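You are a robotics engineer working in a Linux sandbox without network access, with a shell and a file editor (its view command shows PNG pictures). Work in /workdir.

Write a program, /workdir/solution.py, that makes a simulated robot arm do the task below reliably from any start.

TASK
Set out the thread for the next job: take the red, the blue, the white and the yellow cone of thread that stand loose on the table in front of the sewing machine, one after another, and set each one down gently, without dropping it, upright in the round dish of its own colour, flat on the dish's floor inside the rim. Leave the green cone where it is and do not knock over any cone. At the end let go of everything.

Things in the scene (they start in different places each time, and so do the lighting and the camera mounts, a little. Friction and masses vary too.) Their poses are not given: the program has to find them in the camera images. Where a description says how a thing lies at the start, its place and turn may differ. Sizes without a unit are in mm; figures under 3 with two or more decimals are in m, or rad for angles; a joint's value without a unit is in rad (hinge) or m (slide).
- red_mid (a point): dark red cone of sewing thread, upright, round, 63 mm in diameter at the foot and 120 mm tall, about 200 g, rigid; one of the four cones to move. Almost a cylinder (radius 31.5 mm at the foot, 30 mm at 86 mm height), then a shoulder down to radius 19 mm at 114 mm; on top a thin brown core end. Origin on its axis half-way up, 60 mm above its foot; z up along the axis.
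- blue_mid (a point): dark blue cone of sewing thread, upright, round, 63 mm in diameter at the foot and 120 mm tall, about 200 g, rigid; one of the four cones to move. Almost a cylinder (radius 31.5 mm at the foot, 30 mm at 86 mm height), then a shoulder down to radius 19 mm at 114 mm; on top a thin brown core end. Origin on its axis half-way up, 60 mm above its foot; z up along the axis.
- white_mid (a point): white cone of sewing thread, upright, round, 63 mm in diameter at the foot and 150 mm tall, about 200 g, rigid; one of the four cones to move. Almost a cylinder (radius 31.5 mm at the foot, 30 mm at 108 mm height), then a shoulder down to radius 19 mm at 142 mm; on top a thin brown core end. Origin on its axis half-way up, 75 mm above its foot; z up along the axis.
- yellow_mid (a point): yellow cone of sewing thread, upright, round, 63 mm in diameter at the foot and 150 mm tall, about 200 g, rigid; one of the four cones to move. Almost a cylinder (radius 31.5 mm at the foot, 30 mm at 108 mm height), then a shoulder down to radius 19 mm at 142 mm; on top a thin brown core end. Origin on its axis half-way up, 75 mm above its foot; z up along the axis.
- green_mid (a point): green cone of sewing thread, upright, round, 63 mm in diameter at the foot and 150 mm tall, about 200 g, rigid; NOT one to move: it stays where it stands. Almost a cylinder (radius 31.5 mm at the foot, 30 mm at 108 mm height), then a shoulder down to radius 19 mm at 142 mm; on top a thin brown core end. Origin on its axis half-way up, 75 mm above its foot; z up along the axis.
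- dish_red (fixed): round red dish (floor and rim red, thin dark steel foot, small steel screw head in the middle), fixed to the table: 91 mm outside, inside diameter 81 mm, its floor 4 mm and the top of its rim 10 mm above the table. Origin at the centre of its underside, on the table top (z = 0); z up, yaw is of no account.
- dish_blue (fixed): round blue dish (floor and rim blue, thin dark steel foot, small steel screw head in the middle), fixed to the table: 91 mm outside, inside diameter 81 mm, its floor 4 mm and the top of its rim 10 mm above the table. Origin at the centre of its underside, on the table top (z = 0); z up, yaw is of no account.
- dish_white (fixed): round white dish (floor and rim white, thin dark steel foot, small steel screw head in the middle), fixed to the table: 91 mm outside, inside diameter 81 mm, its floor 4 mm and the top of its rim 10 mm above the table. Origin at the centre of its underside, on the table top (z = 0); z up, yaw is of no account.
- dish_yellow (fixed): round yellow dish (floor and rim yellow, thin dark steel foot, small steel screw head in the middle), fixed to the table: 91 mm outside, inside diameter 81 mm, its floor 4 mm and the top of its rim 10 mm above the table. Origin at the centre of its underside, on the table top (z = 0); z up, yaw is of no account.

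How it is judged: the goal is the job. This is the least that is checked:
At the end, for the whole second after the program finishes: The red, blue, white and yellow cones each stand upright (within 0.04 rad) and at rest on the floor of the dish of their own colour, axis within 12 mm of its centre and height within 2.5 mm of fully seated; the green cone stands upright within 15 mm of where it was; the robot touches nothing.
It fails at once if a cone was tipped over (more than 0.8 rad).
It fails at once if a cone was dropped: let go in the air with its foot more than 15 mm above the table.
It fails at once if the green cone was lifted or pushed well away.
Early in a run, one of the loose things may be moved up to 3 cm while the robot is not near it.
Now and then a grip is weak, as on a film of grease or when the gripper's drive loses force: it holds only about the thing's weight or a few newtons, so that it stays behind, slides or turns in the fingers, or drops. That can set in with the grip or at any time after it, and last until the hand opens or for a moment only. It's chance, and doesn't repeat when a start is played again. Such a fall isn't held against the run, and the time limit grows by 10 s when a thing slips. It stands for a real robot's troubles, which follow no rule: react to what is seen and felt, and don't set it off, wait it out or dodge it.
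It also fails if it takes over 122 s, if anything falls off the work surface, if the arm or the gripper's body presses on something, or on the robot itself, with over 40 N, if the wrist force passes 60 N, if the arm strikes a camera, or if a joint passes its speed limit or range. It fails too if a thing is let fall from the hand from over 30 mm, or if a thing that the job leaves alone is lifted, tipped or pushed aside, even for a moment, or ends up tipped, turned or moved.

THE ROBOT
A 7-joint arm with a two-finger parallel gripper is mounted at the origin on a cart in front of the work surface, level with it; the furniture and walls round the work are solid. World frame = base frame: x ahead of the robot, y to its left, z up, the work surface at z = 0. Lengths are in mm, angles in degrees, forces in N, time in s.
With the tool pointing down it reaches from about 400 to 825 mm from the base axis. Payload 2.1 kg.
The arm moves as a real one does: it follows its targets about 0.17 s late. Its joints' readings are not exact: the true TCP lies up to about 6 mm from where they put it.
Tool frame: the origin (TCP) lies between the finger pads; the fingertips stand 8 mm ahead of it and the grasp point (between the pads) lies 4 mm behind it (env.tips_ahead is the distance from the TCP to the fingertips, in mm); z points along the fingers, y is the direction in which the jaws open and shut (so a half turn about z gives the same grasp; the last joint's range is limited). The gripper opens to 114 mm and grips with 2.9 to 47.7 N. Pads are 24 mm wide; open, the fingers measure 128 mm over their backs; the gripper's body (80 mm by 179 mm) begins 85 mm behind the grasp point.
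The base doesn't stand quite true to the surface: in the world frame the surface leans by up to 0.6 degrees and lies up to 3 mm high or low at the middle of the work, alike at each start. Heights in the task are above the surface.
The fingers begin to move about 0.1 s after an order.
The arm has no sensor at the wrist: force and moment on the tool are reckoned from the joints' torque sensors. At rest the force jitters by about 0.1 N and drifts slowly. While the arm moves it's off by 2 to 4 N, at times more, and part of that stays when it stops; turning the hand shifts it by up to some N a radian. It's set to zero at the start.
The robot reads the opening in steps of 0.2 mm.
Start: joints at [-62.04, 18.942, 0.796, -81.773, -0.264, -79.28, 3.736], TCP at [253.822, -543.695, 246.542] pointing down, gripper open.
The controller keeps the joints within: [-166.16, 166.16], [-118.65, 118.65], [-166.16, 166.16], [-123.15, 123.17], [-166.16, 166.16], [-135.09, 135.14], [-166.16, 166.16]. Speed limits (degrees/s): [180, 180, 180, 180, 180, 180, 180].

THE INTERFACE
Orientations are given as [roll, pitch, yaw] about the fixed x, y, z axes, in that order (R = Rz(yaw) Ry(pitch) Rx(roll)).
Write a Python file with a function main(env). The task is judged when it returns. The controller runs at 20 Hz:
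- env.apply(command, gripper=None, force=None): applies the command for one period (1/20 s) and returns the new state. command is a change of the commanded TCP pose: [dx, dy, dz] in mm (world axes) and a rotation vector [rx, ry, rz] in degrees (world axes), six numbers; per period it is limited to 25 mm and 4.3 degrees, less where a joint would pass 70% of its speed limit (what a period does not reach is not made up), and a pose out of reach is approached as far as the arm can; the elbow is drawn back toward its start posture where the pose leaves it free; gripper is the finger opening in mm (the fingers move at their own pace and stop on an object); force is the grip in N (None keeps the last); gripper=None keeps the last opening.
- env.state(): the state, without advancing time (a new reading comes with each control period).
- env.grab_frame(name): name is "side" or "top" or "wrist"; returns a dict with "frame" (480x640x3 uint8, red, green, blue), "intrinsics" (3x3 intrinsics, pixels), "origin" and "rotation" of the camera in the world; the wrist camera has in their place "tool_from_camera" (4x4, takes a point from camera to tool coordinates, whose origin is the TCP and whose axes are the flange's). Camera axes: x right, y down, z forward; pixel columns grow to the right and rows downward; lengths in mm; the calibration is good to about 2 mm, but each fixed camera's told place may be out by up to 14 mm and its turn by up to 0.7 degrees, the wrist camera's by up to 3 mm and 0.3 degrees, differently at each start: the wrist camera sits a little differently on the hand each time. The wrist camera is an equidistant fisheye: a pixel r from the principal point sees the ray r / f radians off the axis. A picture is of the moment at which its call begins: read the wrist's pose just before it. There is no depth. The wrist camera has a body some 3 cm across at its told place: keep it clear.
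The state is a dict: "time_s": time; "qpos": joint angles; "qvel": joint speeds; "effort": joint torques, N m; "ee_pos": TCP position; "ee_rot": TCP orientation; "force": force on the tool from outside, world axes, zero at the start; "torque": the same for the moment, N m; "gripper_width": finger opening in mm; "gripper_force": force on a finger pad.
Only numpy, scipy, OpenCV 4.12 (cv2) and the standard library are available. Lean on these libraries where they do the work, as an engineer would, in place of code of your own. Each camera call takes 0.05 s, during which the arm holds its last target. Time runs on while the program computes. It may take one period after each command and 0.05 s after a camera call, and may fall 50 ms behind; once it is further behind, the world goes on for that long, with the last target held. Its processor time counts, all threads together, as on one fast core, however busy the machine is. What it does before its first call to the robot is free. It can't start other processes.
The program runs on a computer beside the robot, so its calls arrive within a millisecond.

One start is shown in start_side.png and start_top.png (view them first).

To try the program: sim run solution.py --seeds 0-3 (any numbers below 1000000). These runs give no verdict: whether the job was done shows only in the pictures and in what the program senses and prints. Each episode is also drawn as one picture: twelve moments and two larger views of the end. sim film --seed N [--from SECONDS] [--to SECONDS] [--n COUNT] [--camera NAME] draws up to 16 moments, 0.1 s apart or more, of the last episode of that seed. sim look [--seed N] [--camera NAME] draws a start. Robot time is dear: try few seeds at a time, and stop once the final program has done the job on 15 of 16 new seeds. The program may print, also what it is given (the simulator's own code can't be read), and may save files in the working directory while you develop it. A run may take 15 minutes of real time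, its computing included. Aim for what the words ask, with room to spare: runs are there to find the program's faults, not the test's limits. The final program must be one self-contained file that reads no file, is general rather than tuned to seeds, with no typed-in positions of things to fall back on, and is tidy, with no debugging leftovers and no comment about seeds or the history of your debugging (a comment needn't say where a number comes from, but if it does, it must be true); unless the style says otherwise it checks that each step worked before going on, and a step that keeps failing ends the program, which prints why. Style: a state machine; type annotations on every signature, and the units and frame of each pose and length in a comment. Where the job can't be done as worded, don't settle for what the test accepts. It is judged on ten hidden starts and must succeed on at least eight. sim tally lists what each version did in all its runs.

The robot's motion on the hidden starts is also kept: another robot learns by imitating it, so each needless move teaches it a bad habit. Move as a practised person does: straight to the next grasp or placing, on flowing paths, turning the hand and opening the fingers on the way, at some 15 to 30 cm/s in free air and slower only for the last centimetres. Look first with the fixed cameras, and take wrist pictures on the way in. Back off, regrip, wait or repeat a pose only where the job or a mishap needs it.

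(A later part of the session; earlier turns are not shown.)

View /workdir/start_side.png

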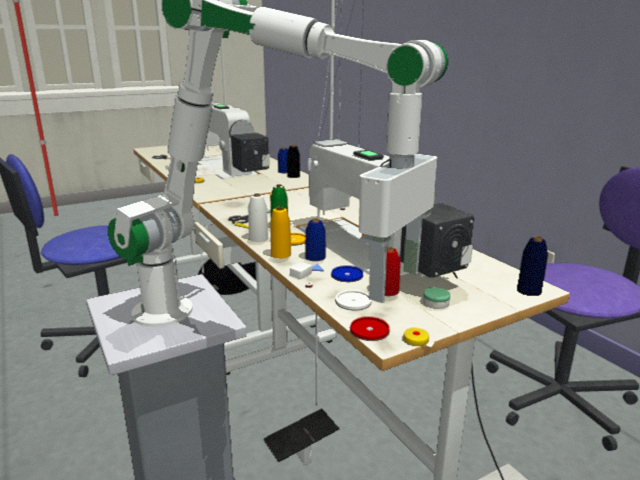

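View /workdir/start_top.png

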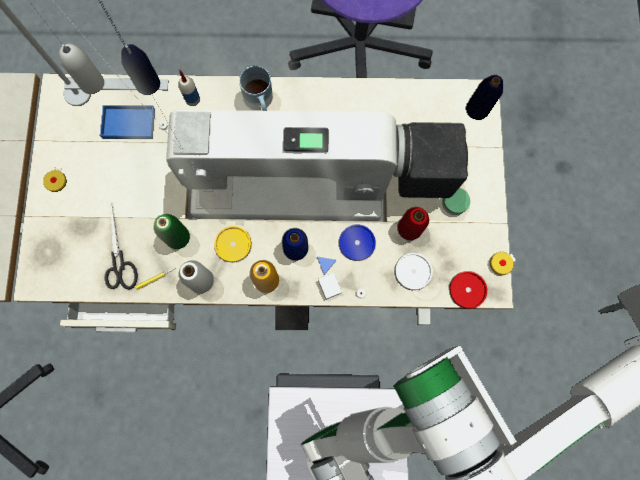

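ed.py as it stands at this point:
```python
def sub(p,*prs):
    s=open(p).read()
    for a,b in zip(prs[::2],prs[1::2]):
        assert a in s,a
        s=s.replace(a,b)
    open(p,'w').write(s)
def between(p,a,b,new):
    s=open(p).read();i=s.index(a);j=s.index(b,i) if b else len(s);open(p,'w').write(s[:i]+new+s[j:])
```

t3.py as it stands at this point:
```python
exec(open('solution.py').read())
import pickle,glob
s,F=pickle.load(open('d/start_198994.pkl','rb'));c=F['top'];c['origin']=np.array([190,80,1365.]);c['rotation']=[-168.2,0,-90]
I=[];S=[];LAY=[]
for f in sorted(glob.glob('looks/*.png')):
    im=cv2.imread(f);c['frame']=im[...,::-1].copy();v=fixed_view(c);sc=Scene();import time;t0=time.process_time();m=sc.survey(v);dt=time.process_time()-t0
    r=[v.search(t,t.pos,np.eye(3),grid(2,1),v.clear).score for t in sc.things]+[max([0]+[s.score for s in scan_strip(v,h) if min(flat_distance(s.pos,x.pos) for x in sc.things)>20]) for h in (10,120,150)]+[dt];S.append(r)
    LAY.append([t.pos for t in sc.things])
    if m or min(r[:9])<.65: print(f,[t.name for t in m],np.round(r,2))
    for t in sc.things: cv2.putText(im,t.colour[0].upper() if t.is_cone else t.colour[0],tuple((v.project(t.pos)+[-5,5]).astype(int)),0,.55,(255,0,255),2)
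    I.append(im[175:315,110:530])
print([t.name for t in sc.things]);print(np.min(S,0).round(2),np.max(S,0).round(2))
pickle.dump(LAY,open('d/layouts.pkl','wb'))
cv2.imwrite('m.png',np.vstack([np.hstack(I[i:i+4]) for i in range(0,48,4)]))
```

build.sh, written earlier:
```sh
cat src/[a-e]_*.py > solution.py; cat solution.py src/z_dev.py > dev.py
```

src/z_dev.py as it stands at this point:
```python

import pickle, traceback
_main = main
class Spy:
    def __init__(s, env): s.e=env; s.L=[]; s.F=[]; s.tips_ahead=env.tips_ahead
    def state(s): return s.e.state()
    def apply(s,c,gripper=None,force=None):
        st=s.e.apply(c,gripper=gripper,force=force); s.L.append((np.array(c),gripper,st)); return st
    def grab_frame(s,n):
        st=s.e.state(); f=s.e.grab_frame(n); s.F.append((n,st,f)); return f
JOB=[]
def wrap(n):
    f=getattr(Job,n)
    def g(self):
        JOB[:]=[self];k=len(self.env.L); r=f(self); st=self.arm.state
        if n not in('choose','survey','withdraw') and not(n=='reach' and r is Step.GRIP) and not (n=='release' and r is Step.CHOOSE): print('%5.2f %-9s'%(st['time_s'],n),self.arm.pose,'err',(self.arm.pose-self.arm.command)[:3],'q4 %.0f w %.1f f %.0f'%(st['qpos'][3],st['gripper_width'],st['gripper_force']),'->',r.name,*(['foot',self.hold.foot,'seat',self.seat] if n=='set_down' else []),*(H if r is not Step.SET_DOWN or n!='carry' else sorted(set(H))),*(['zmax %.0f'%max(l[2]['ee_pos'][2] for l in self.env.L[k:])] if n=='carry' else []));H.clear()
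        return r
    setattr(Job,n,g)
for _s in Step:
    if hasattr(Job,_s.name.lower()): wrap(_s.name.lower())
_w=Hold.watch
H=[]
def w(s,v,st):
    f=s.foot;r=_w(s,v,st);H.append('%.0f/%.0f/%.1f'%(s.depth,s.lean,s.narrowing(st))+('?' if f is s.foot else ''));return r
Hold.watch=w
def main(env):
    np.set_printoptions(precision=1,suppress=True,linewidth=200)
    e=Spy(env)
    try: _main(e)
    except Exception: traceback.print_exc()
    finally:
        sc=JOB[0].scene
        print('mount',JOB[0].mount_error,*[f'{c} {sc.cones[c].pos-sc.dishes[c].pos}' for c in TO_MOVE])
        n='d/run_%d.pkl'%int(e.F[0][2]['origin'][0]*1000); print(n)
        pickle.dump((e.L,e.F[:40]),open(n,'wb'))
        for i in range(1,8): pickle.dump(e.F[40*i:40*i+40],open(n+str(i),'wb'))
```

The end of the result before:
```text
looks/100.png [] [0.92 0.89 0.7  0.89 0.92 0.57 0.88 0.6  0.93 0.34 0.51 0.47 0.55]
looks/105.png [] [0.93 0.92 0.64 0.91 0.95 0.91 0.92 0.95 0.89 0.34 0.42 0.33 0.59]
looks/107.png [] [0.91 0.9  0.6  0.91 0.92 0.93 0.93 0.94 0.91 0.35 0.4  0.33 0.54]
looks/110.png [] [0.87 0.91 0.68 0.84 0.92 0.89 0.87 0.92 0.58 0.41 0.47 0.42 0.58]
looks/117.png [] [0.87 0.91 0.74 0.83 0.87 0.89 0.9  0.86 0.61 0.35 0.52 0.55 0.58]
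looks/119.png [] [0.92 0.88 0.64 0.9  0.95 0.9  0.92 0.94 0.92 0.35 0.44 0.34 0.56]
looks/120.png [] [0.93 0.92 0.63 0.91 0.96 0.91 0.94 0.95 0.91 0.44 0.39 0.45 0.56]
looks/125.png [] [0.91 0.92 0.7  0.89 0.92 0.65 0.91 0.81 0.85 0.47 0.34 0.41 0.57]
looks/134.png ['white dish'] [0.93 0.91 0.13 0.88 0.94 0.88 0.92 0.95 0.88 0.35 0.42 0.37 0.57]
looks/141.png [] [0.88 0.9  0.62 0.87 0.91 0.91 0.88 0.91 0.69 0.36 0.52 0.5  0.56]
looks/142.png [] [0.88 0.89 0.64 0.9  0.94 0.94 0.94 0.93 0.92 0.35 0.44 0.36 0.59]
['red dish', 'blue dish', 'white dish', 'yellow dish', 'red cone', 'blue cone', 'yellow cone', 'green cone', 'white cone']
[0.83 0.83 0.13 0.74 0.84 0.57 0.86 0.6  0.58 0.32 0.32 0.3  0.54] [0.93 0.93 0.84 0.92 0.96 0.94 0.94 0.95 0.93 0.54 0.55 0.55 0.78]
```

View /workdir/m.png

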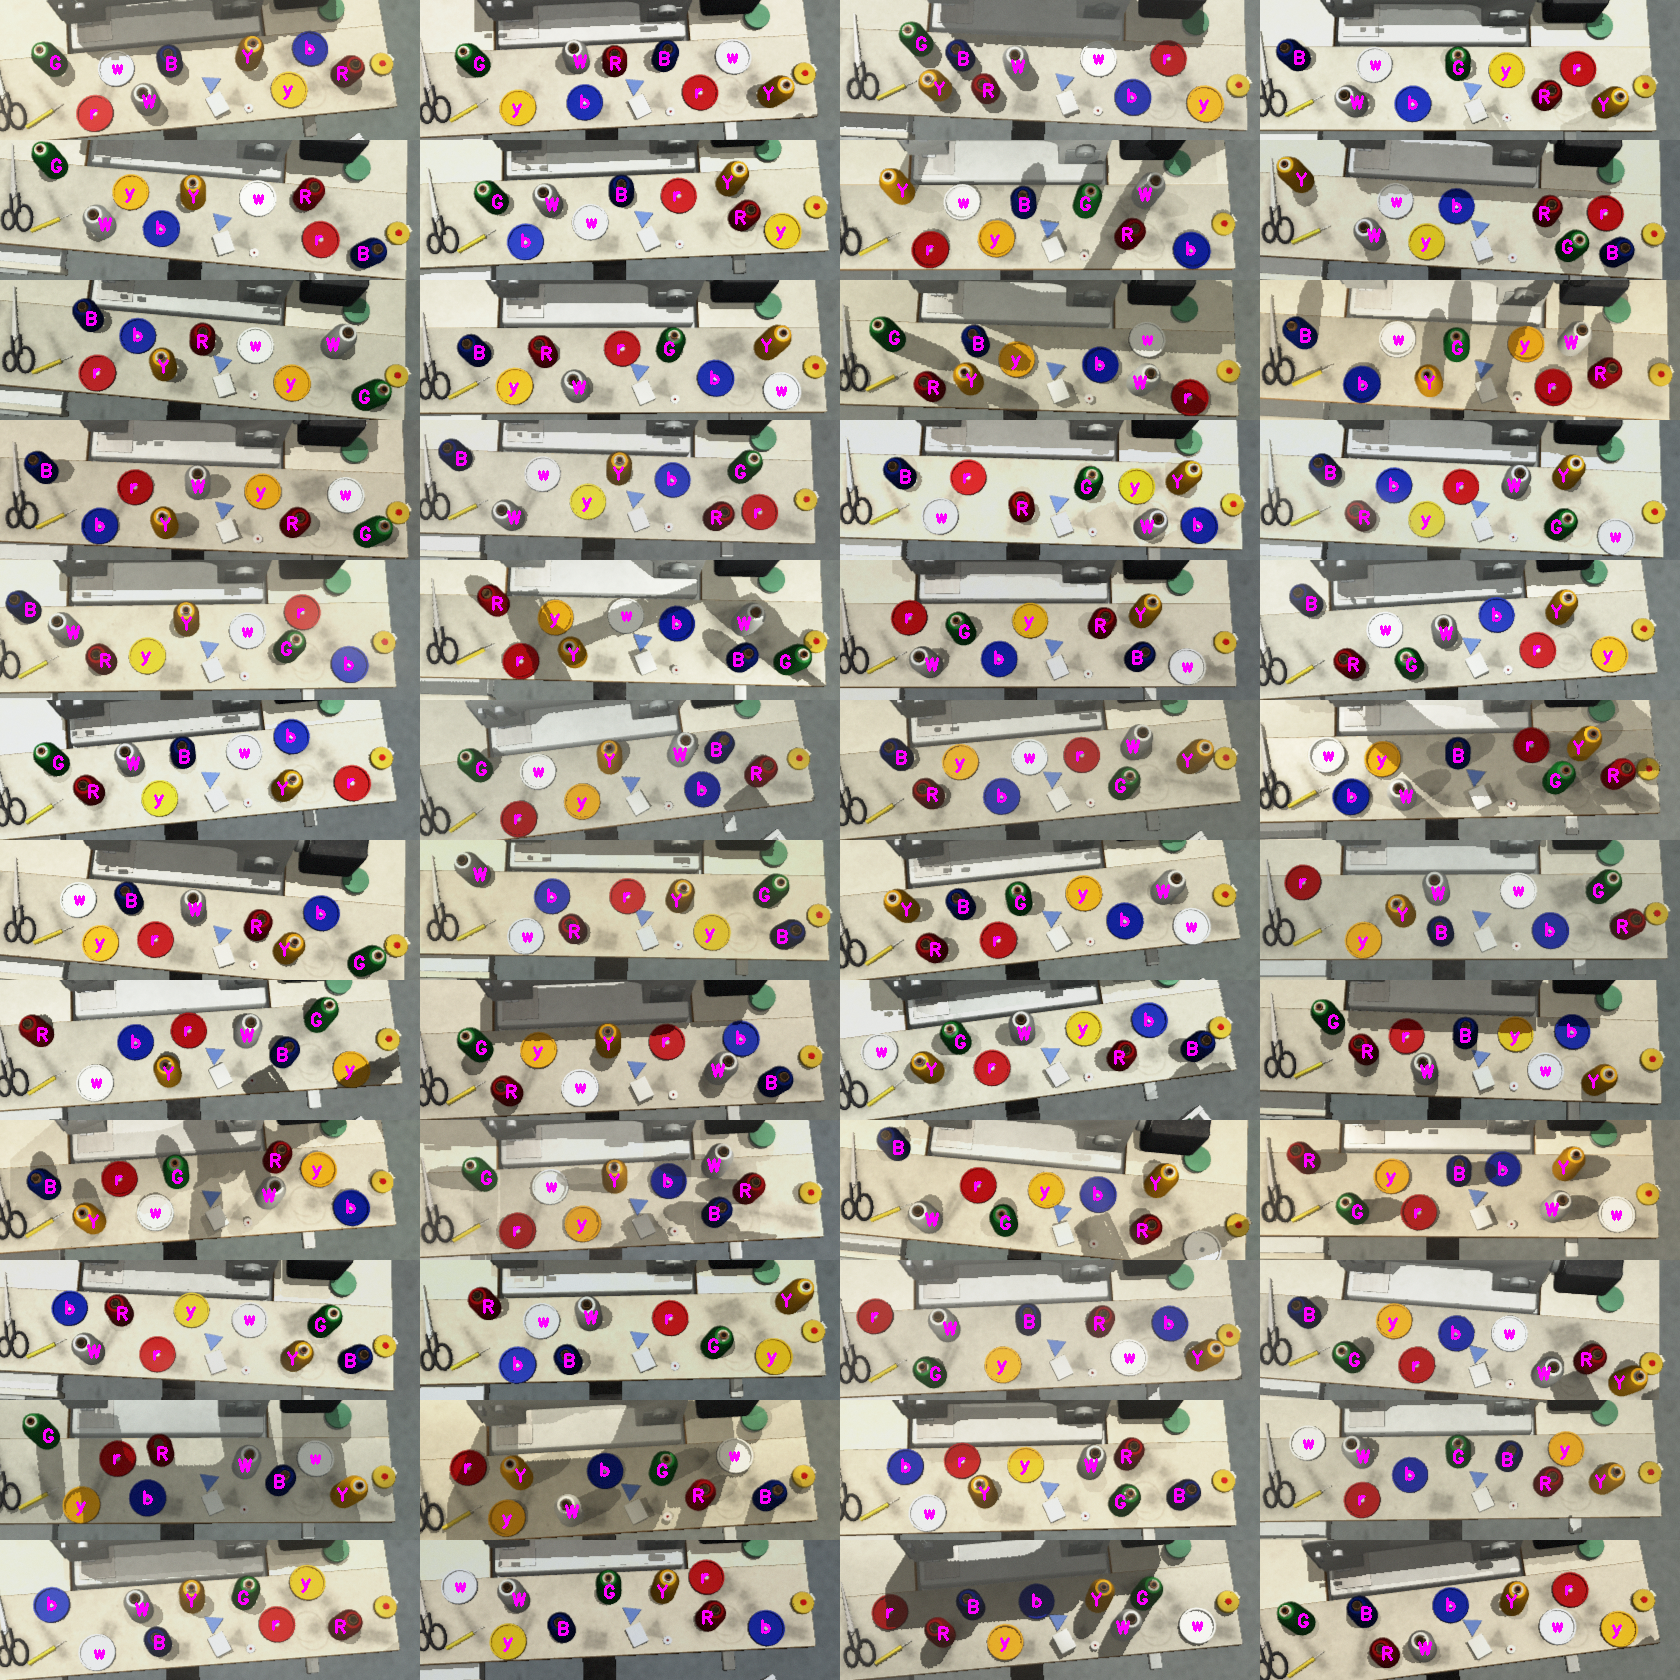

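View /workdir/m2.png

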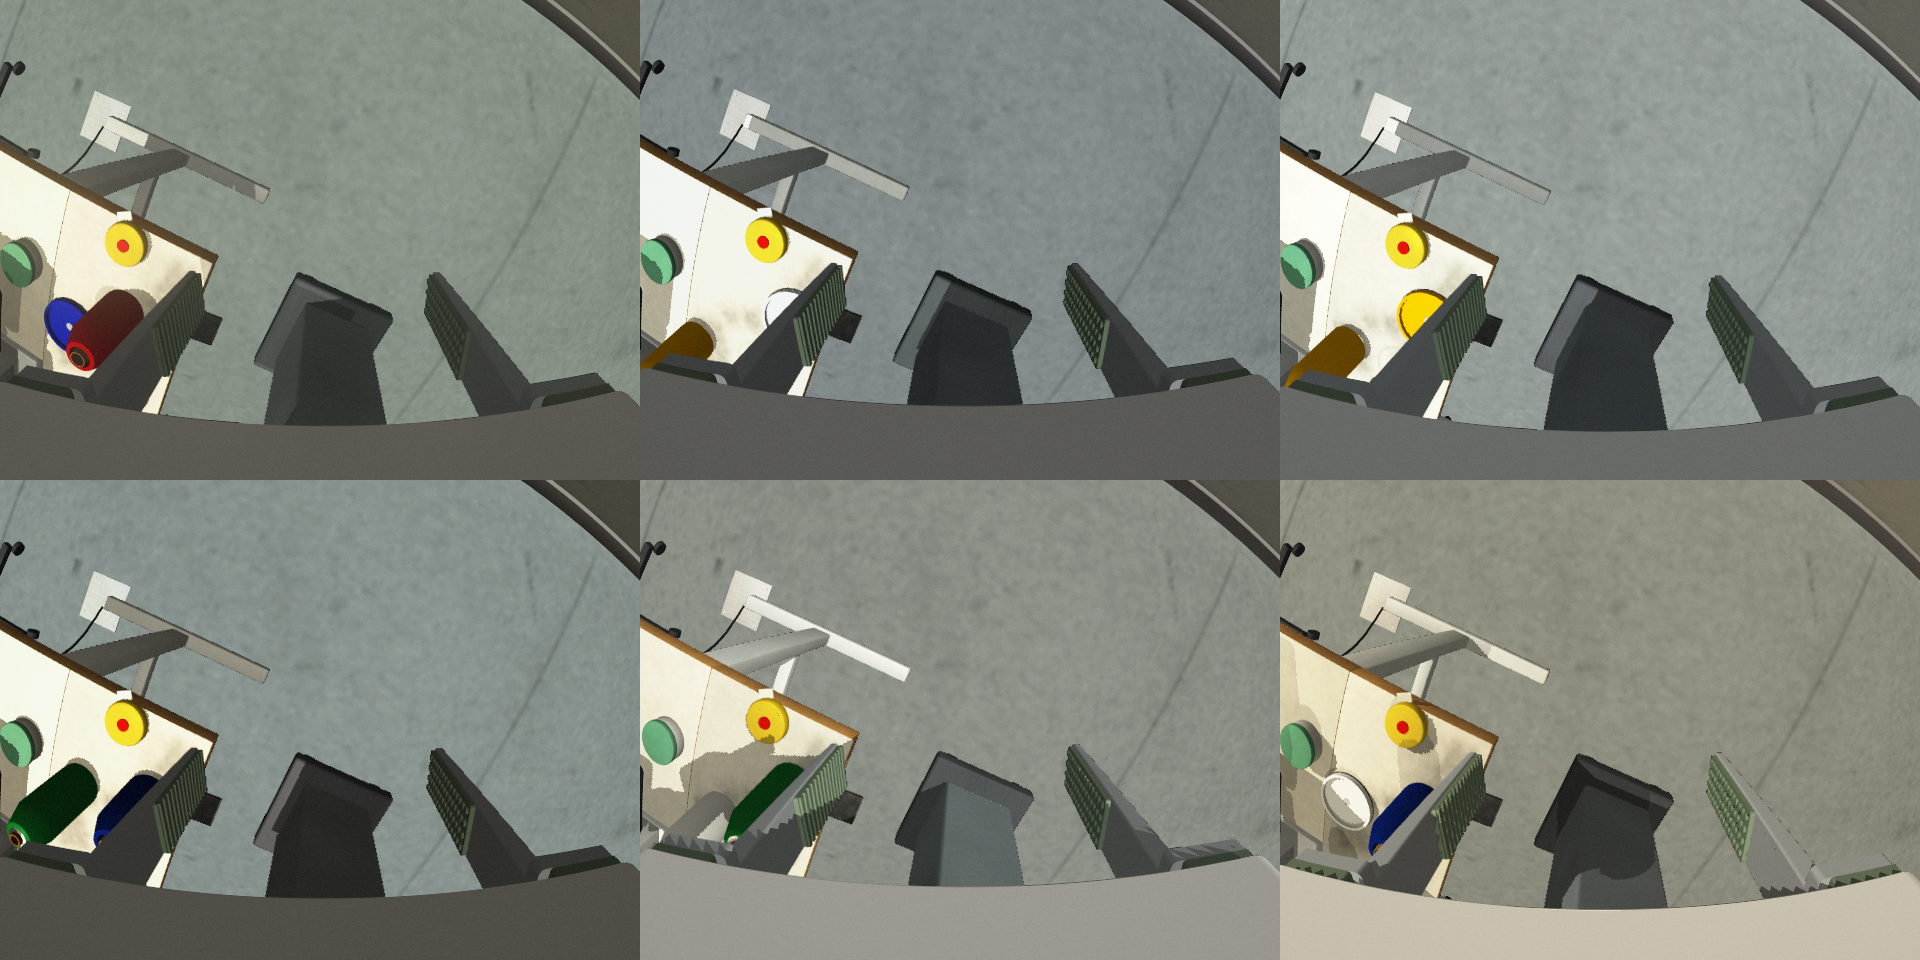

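```bash
cd /workdir; sed -i 's/else 40.0)/else 12.0)/' src/b_vision.py; python3 - <<'E'
from ed import *
sub('src/z_dev.py',"and not(n=='reach'","and not(n=='grip' and r is Step.CARRY and 0) and not(n=='reach'",
"        print('mount'","        print('q4min %.0f'%min(l[2]['qpos'][3] for l in e.L),'late',sum(b[2]['time_s']-a[2]['time_s']>.11 for a,b in zip(e.L,e.L[1:])),'mount'")
E
sh build.sh; python3 t3.py | tail -1; sim run dev.py --seeds 100,102,110,117,134,141
```

```text
[0.87 0.88 0.17 0.77 0.89 0.6  0.88 0.61 0.64 0.38 0.37 0.35 0.54] [0.94 0.94 0.86 0.93 0.97 0.96 0.96 0.97 0.95 0.56 0.61 0.59 0.85]
seed 100: ran (32.25 s, 0.7 s of it while the program computed)
  peaks (forces smoothed over 0.04 s; joint_speed as a share of its limit): {'wrist_N': 9.64, 'joint_speed': 0.32}
  printed:
     3.30 grip      [ 425.8 -298.5   56.1    0.1   -0.1] err [-1.   0.2 -0.5] q4 -109 w 60.2 f 12 -> CARRY 57/0/0.0
     7.40 carry     [397.3 313.2 102.   -0.4   0.2] err [ 1.8 -3.2 25.5] q4 -111 w 60.2 f 12 -> SET_DOWN 56/-0/0.0 56/0/0.0 57/-0/0.0 57/0/0.0 zmax 222
     8.05 set_down  [396.4 315.   59.6  -0.1   0.1] err [ 1.2 -1.   0.9] q4 -112 w 60.2 f 12 -> RELEASE foot [-0.2  0.6 56.4] seat [395.2 315.4   1.8] 56/0/0.0
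    10.95 grip      [495.2 118.9  58.5  -0.3   6.1] err [0.3 0.1 0.5] q4 -114 w 59.6 f 12 -> CARRY 59/6/0.0
    13.80 carry     [ 501.  -224.3  100.5  -16.6    6.2] err [ 0.2  5.2 22.5] q4 -104 w 59.6 f 12 -> SET_DOWN 59/6/0.0 zmax 228
    14.45 set_down  [ 501.9 -230.1   62.8  -17.9    6.1] err [ 1.  -0.4  0.9] q4 -106 w 59.6 f 12 -> RELEASE foot [-6.3  0.7 58.4] seat [ 500.6 -230.4    2.4] 59/6/0.0
    18.85 grip      [395.8 315.3  62.7   0.    0. ] err [-0.6 -0.5 -0.3] q4 -111 w 60.0 f 12 -> CARRY 60/0/0.0
    18.95 carry     [395.8 315.3  62.7   0.   -0. ] err [-0.3 -0.4 -1.5] q4 -111 w 60.0 f 12 -> SET_DOWN zmax 63
    19.65 set_down  [395.  315.5  62.7  -0.    0. ] err [0.1 0.1 0.9] q4 -110 w 60.0 f 12 -> RELEASE foot [ 0.3  0.8 59.5] seat [395.2 314.7   2.7] 59/0/0.0
    22.15 grip      [386.3 192.3  77.7 -30.    4.1] err [1.  0.4 0.4] q4 -120 w 59.6 f 12 -> CARRY 78/4/0.0
    23.1 s, white cone: it slips in the fingers
    23.05 carry     [438.8 221.8 115.5 -29.7   4.1] err [-29.9 -14.9   0.2] q4 -110 w 59.2 f 12 -> RESCUE 78/4/0.0 83/4/0.4 83/4/0.4 83/4/0.4 zmax 116
    23.75 rescue    [489.3 248.4 115.7 -29.8   4.3] err [-11.8  -6.4   9.9] q4 -102 w 59.2 f 12 -> SET_DOWN 83/4/0.4 83/4/0.4 83/4/0.4 83/4/0.4
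    24.40 set_down  [502.7 255.4  86.7 -30.    4.1] err [0.7 0.1 0.9] q4 -101 w 59.2 f 12 -> RELEASE foot [-6.4  0.7 82.7] seat [501.5 254.7   2. ] 83/4/0.4
    27.80 grip      [490.1 -72.   73.4 -12.1   2. ] err [0.4 0.6 0.2] q4 -110 w 60.2 f 12 -> CARRY 74/2/0.0
    29.00 carry     [ 412.5 -153.8  107.    -1.5    2.1] err [10.7  7.9 11.1] q4 -115 w 60.2 f 12 -> SET_DOWN 74/2/0.0 zmax 110
    29.70 set_down  [ 401.7 -162.2   76.9    0.1    2. ] err [ 0.5 -0.   0.9] q4 -118 w 60.2 f 12 -> RELEASE foot [-2.5  0.6 73.7] seat [ 401.6 -163.1    2.5] 74/2/0.0
    The four cones stand in their dishes.
    q4min -120 late 2 mount [ 1.8  0.7 -0. ] red [0.5 1.7 4.7] blue [ 1.5 -1.9  5.3] white [3.  0.1 4.6] yellow [-0.7  0.2  4.5]
    d/run_164980.pkl
seed 102: ran (37.71 s, 0.76 s of it while the program computed)
  peaks (forces smoothed over 0.04 s; joint_speed as a share of its limit): {'wrist_N': 10.87, 'joint_speed': 0.25}
  printed:
     5.17 grip      [381.6 208.2  69.1   0.1  -0.1] err [-1.4 -1.1 -1. ] q4 -121 w 59.6 f 12 -> CARRY 73/-0/0.0
     8.02 carry     [ 496.4 -222.8  103.9    0.1    0.2] err [-5.6  7.8 13.8] q4 -100 w 59.6 f 12 -> SET_DOWN 73/-0/0.0 zmax 109
     8.72 set_down  [ 502.5 -230.3   73.9    0.1   -0. ] err [0.4 0.1 1. ] q4 -101 w 59.6 f 12 -> RELEASE foot [ 1.5 -0.6 72.8] seat [ 503.8 -229.9   -0.2] 73/0/0.0
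    12.77 grip      [483.  278.7  69.8  -0.    2. ] err [-0.3 -0.6 -0.3] q4 -104 w 59.6 f 12 -> CARRY 73/2/0.0
    15.97 carry     [ 405.9 -135.2  114.1   -0.1    2.4] err [ 2.9  7.2 22. ] q4 -116 w 59.6 f 12 -> SET_DOWN 73/2/0.0 zmax 241
    16.67 set_down  [ 403.5 -143.    73.4    0.1    2. ] err [ 0.4 -0.3  0.9] q4 -118 w 59.6 f 12 -> RELEASE foot [-2.6 -0.4 73. ] seat [ 403.3 -142.5   -0.1] 73/2/0.0
    19.87 grip      [468.6 142.4  73.5   0.    6. ] err [ 0.3 -0.5  0.3] q4 -116 w 60.0 f 12 -> CARRY 77/6/0.0
    21.47 carry     [493.9 -48.1 108.   -0.    6.1] err [-2.1  9.3 13.7] q4 -111 w 60.0 f 12 -> SET_DOWN 77/6/0.0 zmax 113
    22.12 set_down  [497.2 -57.4  77.6   0.    6.2] err [ 1.2 -0.2  0.9] q4 -113 w 60.0 f 12 -> RELEASE foot [-8.6 -0.4 76.6] seat [495.8 -56.8  -1.1] 77/6/0.0
    25.77 grip      [405.9 331.6  72.   -0.    0. ] err [ 0.1 -0.7 -0. ] q4 -107 w 59.8 f 12 -> CARRY 75/0/0.0
    29.72 carry     [ 393.4 -312.7  115.6    0.1    0.2] err [-0.6  5.5 23.6] q4 -103 w 59.8 f 12 -> SET_DOWN 75/0/0.0 76/-0/0.0 76/0/0.0 zmax 215
    30.42 set_down  [ 394.3 -318.3   76.2    0.    -0.1] err [ 0.3 -0.1  0.9] q4 -105 w 59.8 f 12 -> RELEASE foot [-0.4 -0.4 75.6] seat [ 393.7 -317.8   -0.4] 76/0/0.0
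    34.22 grip      [497.5 -57.   77.6   0.1   8. ] err [-0.1 -0.3  0.2] q4 -116 w 60.0 f 12 -> CARRY 77/8/0.0
    34.32 carry     [497.5 -57.   77.6   0.1   8. ] err [ 0.1 -0.2 -1. ] q4 -115 w 60.0 f 12 -> SET_DOWN zmax 78
    35.07 set_down  [497.8 -57.3  77.5   0.1   8.2] err [ 1.3 -0.1  0.9] q4 -115 w 60.0 f 12 -> RELEASE foot [-11.   -0.5  76.2] seat [496.4 -56.7  -0.4] 77/8/0.0
    The four cones stand in their dishes.
    q4min -122 late 2 mount [-2.3 -0.2 -0. ] red [-0.6 -0.5  5.3] blue [-0.8  0.   5.1] white [1.9 0.3 4.8] yellow [-1.2  0.6  4.4]
    d/run_204745.pkl
seed 110: ran (30.92 s, 0.82 s of it while the program computed)
  peaks (forces smoothed over 0.04 s; joint_speed as a share of its limit): {'wrist_N': 10.92, 'joint_speed': 0.51}
  printed:
     5.70 grip      [381.5 320.1  58.8 -42.    0. ] err [-0.9 -0.7 -1. ] q4 -114 w 60.4 f 12 -> CARRY 59/-0/0.0
    10.30 carry     [ 378.  -301.6  103.1  -59.7    0.2] err [ 1.1  0.7 24.9] q4 -107 w 60.4 f 12 -> SET_DOWN 59/-0/0.0 59/0/0.0 zmax 228
    11.05 set_down  [ 377.8 -302.4   63.   -59.9    0. ] err [ 0.6 -0.3  1. ] q4 -110 w 60.4 f 12 -> RELEASE foot [-0.2  0.7 58.6] seat [ 376.5 -302.5    3.9] 59/-0/0.0
    15.30 grip      [495.6 217.9  60.3 -18.    4.1] err [ 0.2 -0.  -0.3] q4 -109 w 60.0 f 12 -> CARRY 60/4/0.0
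    17.40 carry     [456.3 -78.3  92.5 -11.9   4.4] err [ 3.7  7.1 15. ] q4 -116 w 60.0 f 12 -> SET_DOWN 60/4/0.0 zmax 96
    18.10 set_down  [453.3 -85.4  64.1 -11.9   4.1] err [ 0.6 -0.1  0.9] q4 -117 w 60.0 f 12 -> RELEASE foot [-4.5  0.9 59.5] seat [452.2 -86.2   4.2] 60/4/0.0
    20.65 grip      [ 395.1 -202.2   77.5   24.     0. ] err [ 0.3 -0.1  0.3] q4 -115 w 59.4 f 12 -> CARRY 77/-0/0.0
    21.85 carry     [ 505.9 -202.1  110.3    2.5    0.2] err [-12.5   0.5  11.2] q4 -99 w 59.4 f 12 -> SET_DOWN 77/-0/0.0 77/0/0.0 zmax 113
    22.55 set_down  [ 519.7 -202.9   82.2   -0.     0.1] err [ 0.8 -0.2  0.9] q4 -99 w 59.4 f 12 -> RELEASE foot [ 0.1  0.4 76.7] seat [ 519.3 -203.1    3.7] 77/0/0.0
    26.40 grip      [400.2 228.5  76.2  -0.    0.1] err [-0.1 -0.2 -0.1] q4 -116 w 60.4 f 12 -> CARRY 76/0/0.0
    27.60 carry     [455.3 128.2 109.3  -0.    0.2] err [-5.7  8.1 11.2] q4 -111 w 60.4 f 12 -> SET_DOWN 76/-0/0.0 76/0/0.0 zmax 112
    28.30 set_down  [461.9 119.2  80.5   0.    0. ] err [ 0.7 -0.6  1. ] q4 -112 w 60.4 f 12 -> RELEASE foot [ 0.2  0.8 76. ] seat [461.4 118.8   3.6] 76/-0/0.0
    The four cones stand in their dishes.
    q4min -122 late 2 mount [ 1.6  0.8 -0. ] red [ 0.2 -1.1  4.9] blue [ 0.4 -0.1  6.1] white [ 0.8 -0.3  5.9] yellow [ 0.7 -0.8  4.6]
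    d/run_165152.pkl
seed 117: ran (27.79 s, 0.64 s of it while the program computed)
  peaks (forces smoothed over 0.04 s; joint_speed as a share of its limit): {'wrist_N': 14.37, 'joint_speed': 0.39}
  printed:
     5.92 grip      [527.6 389.7  54.9   0.   17.9] err [-1.  -1.5 -1.2] q4 -105 w 60.0 f 12 -> CARRY 59/18/0.0
     7.28 carry     [397.9 335.5  91.9   0.5  18.1] err [10.9 10.4 12.2] q4 -120 w 60.0 f 12 -> SET_DOWN 59/18/0.0 zmax 95
     8.07 set_down  [387.7 325.   57.9   0.4  18.3] err [1.3 0.2 0.9] q4 -122 w 60.0 f 12 -> RELEASE foot [-17.1  -1.3  55.7] seat [387.4 325.9   0.1] 58/18/0.0
    12.28 grip      [ 394.9 -210.8   69.6    0.     1.9] err [-0.  -0.2 -0.5] q4 -113 w 59.4 f 12 -> CARRY 73/2/0.0
    13.72 carry     [477.8 -71.8 105.5  -0.1   2.2] err [ -6.7 -10.9  11.9] q4 -107 w 59.4 f 12 -> SET_DOWN 73/2/0.0 74/2/0.0 zmax 109
    14.47 set_down  [484.9 -60.6  73.8  -0.1   2. ] err [ 0.3 -0.2  0.9] q4 -109 w 59.4 f 12 -> RELEASE foot [-2.2 -0.6 73.2] seat [485.  -59.7   0.3] 73/2/0.0
    17.23 grip      [ 481.2 -241.6   73.     0.     7.9] err [-0.2 -0.2 -1. ] q4 -107 w 59.6 f 12 -> CARRY 76/8/0.0
    19.82 carry     [504.1  63.8 118.1  -0.2   8.3] err [ 1.4 -2.7 25.5] q4 -113 w 59.6 f 12 -> SET_DOWN 76/8/0.0 77/8/0.0 zmax 218
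    20.52 set_down  [503.5  66.3  76.8   0.    8.1] err [ 0.9 -0.1  0.9] q4 -115 w 59.6 f 12 -> RELEASE foot [-9.9 -0.6 75.6] seat [503.7  66.9   0.3] 76/8/0.0
    23.27 grip      [399.9 191.3  72.8  -0.    4. ] err [ 0.2 -0.7  0.1] q4 -121 w 60.0 f 12 -> CARRY 77/4/0.0
    24.43 carry     [486.6 237.5 110.2 -21.2   4.3] err [-9.2 -3.7 13. ] q4 -104 w 60.0 f 12 -> SET_DOWN 77/4/0.0 78/4/0.0 zmax 113
    25.18 set_down  [496.6 241.5  77.4 -24.    4.1] err [0.6 0.  1. ] q4 -104 w 60.0 f 12 -> RELEASE foot [-6.  -0.5 77.4] seat [495.6 242.3   0.2] 78/4/0.0
    The four cones stand in their dishes.
    q4min -122 late 1 mount [-1.6 -0.9 -0. ] red [1.5 2.2 3.8] blue [ 1.1 -1.7  4.7] white [ 1.2 -1.7  4.7] yellow [ 0.2 -0.1  3.8]
    d/run_204343.pkl
seed 134: ran (34.18 s, 0.43 s of it while the program computed)
  peaks (forces smoothed over 0.04 s; joint_speed as a share of its limit): {'wrist_N': 10.59, 'joint_speed': 0.26}
  printed:
     3.44 grip      [ 406.4 -171.2   56.6    0.     3.9] err [-1.1  0.1 -0.4] q4 -122 w 60.0 f 12 -> CARRY 59/4/0.0
    4.3 s, red cone: it slips in the fingers
     4.29 carry     [ 425.1 -124.3   92.3   -0.4    4. ] err [-11.7 -33.5  -0.8] q4 -120 w 59.8 f 12 -> RESCUE 59/4/0.0 59/4/0.0 60/4/0.0 65/4/0.2 zmax 92
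     5.09 rescue    [ 409.8 -168.9   94.5    5.     4.2] err [ 2.4  3.3 16.7] q4 -119 w 59.8 f 12 -> SET_DOWN 65/4/0.2 65/4/0.2 65/4/0.2 65/4/0.2 65/4/0.2
     5.79 set_down  [ 407.9 -172.5   62.4    6.     4. ] err [ 0.6 -0.3  0.9] q4 -120 w 59.8 f 12 -> RELEASE foot [-4.6 -0.8 64.8] seat [ 407.5 -171.3   -2.9] 65/4/0.2
     6.74 grip      [ 407.2 -171.5   57.1   12.     4. ] err [-0.7  0.3 -0.3] q4 -120 w 60.0 f 12 -> CARRY 60/4/0.0
     9.34 carry     [485.7 226.3  90.4   0.2   4.1] err [-0.7 -7.8 13.7] q4 -109 w 60.0 f 12 -> SET_DOWN 60/4/0.0 zmax 96
     9.99 set_down  [487.7 233.3  61.3  -0.1   4.1] err [ 1.4 -0.9  0.9] q4 -109 w 60.0 f 12 -> RELEASE foot [-3.8 -0.5 59.5] seat [486.9 234.8   0.3] 60/4/0.0
    12.89 grip      [561.2 444.3  57.5 -18.    2. ] err [ 0.3 -0.4  0.4] q4 -77 w 60.2 f 12 -> CARRY 59/2/0.0
    16.49 carry     [488.2 -55.4  92.6 -18.    2.3] err [-0.   6.2 19. ] q4 -109 w 60.2 f 12 -> SET_DOWN 59/2/0.0 zmax 225
    17.19 set_down  [489.5 -61.6  60.9 -17.9   2.1] err [ 1.1 -0.2  1. ] q4 -111 w 60.2 f 12 -> RELEASE foot [-3.2 -0.5 58.9] seat [487.6 -60.5   1.1] 59/2/0.0
    20.79 grip      [395.  318.4  73.9   0.    0. ] err [ 0.1 -0.9  0.1] q4 -109 w 60.2 f 12 -> CARRY 76/-0/0.0
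    24.89 carry     [ 375.3 -311.   107.9   -0.5    0.2] err [-0.5  5.5 17.4] q4 -106 w 60.2 f 12 -> SET_DOWN 76/-0/0.0 76/0/0.0 zmax 244
    25.54 set_down  [ 376.4 -316.6   77.9    0.1   -0. ] err [ 0.4 -0.1  0.7] q4 -107 w 60.2 f 12 -> RELEASE foot [-0.1 -0.6 75.2] seat [ 375.2 -316.     0.7] 75/0/0.0
    28.34 grip      [ 524.8 -200.6   74.4    0.1    4. ] err [ 0.1 -0.2  0.1] q4 -103 w 60.0 f 12 -> CARRY 77/4/0.0
    30.84 carry     [491.7  61.3 123.6  -0.1   4.4] err [ 0.8 -4.6 26.4] q4 -111 w 60.0 f 12 -> SET_DOWN 77/4/0.0 zmax 220
    31.59 set_down  [491.6  65.8  77.9   0.1   4.1] err [ 0.7 -0.2  0.9] q4 -114 w 60.0 f 12 -> RELEASE foot [-6.8 -0.5 76.1] seat [489.4  66.6   1.8] 76/4/0.0
    The four cones stand in their dishes.
    q4min -122 late 1 mount [-2.9  1.6 -0. ] red [3.4 1.2 4.2] blue [ 0.  -1.4  4.6] white [-0.9  0.4  3.9] yellow [ 0.8 -0.2  3.7]
    d/run_197506.pkl
seed 141: ran (36.23 s, 0.43 s of it while the program computed)
  peaks (forces smoothed over 0.04 s; joint_speed as a share of its limit): {'wrist_N': 9.81, 'joint_speed': 0.27}
  printed:
     3.68 grip      [ 408.4 -135.5   59.7    6.    -0.1] err [-1.6  0.2 -0.8] q4 -121 w 60.0 f 12 -> CARRY 59/0/0.0
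     7.68 carry     [515.  406.9  99.2  -0.4  -0. ] err [ -9.  -11.9  17.1] q4 -87 w 60.0 f 12 -> SET_DOWN 59/-0/0.0 59/0/0.0 zmax 228
     8.43 set_down  [524.5 419.2  64.2   0.    0.1] err [0.2 0.1 0.9] q4 -86 w 60.0 f 12 -> RELEASE foot [ 1.2  0.3 58.7] seat [525.6 418.9   4.9] 59/0/0.0
    13.38 grip      [ 395.9 -298.9   60.7    0.1    6. ] err [0.3 0.2 0.1] q4 -111 w 60.0 f 12 -> CARRY 59/6/0.0
    16.38 carry     [492.8  77.6 113.7  -0.4   6.4] err [ 0.5 -5.9 27.7] q4 -113 w 60.0 f 12 -> SET_DOWN 59/6/0.0 60/6/0.0 zmax 230
    17.13 set_down  [493.7  84.1  64.7   0.1   6.2] err [ 1.2 -0.2  0.9] q4 -115 w 60.0 f 12 -> RELEASE foot [-5.4  0.  58.9] seat [493.4  84.3   5.5] 59/6/0.0
    19.68 grip      [392.3 173.7  78.2  -0.1   0.1] err [ 0.5 -0.2  0.1] q4 -119 w 59.6 f 12 -> CARRY 77/0/0.0
    22.83 carry     [ 506.7 -230.9  118.5    0.     0. ] err [-3.9  6.6 20. ] q4 -96 w 59.6 f 12 -> SET_DOWN 77/0/0.0 78/0/0.0 78/1/0.0 zmax 248
    23.53 set_down  [ 509.  -237.9   83.1   -0.    -0. ] err [ 0.3 -0.1  1. ] q4 -98 w 59.6 f 12 -> RELEASE foot [-0.4  0.5 77.1] seat [ 507.7 -238.4    4.8] 77/0/0.0
    27.68 grip      [515.  277.2  77.2  -0.   14. ] err [-0.1 -0.8 -0.2] q4 -109 w 59.8 f 12 -> CARRY 76/14/0.0
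    28.88 carry     [411.2 324.5 111.5  -0.   14.1] err [15.2 -3.6  9.1] q4 -115 w 59.8 f 12 -> SET_DOWN 76/14/0.0 77/14/0.0 78/14/0.0 zmax 113
    29.68 set_down  [396.3 328.1  80.6  -0.1  14.2] err [ 1.8 -0.6  0.9] q4 -117 w 59.8 f 12 -> RELEASE foot [-18.9  -0.2  73.8] seat [394.2 328.4   5.7] 76/14/0.0
    32.78 grip      [494.2  83.8  65.7  -0.2   6. ] err [0.2 0.2 0.3] q4 -113 w 60.0 f 12 -> CARRY 60/6/0.0
    32.88 carry     [494.3  83.8  65.7  -0.2   6. ] err [ 0.7  0.1 -1. ] q4 -113 w 60.0 f 12 -> SET_DOWN zmax 66
    33.68 set_down  [493.1  84.7  65.6   0.1   6.3] err [1.4 0.5 0.9] q4 -113 w 60.0 f 12 -> RELEASE foot [-6.   0.1 59.8] seat [492.3  84.    5.7] 60/6/0.0
    The four cones stand in their dishes.
    q4min -121 late 0 mount [ 3.3 -0.5 -0. ] red [ 1.4 -0.1  3.2] blue [1.6 0.5 3.6] white [-0.5 -0.7  4. ] yellow [2.5 0.5 3.3]
    d/run_175372.pkl
seed 100 drawn, picture: /workdir/pics/film_21_100.png
seed 102 drawn, picture: /workdir/pics/film_21_102.png
seed 110 drawn, picture: /workdir/pics/film_21_110.png
seed 117 drawn, picture: /workdir/pics/film_21_117.png
seed 134 drawn, picture: /workdir/pics/film_21_134.png
seed 141 drawn, picture: /workdir/pics/film_21_141.png
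6 run
```

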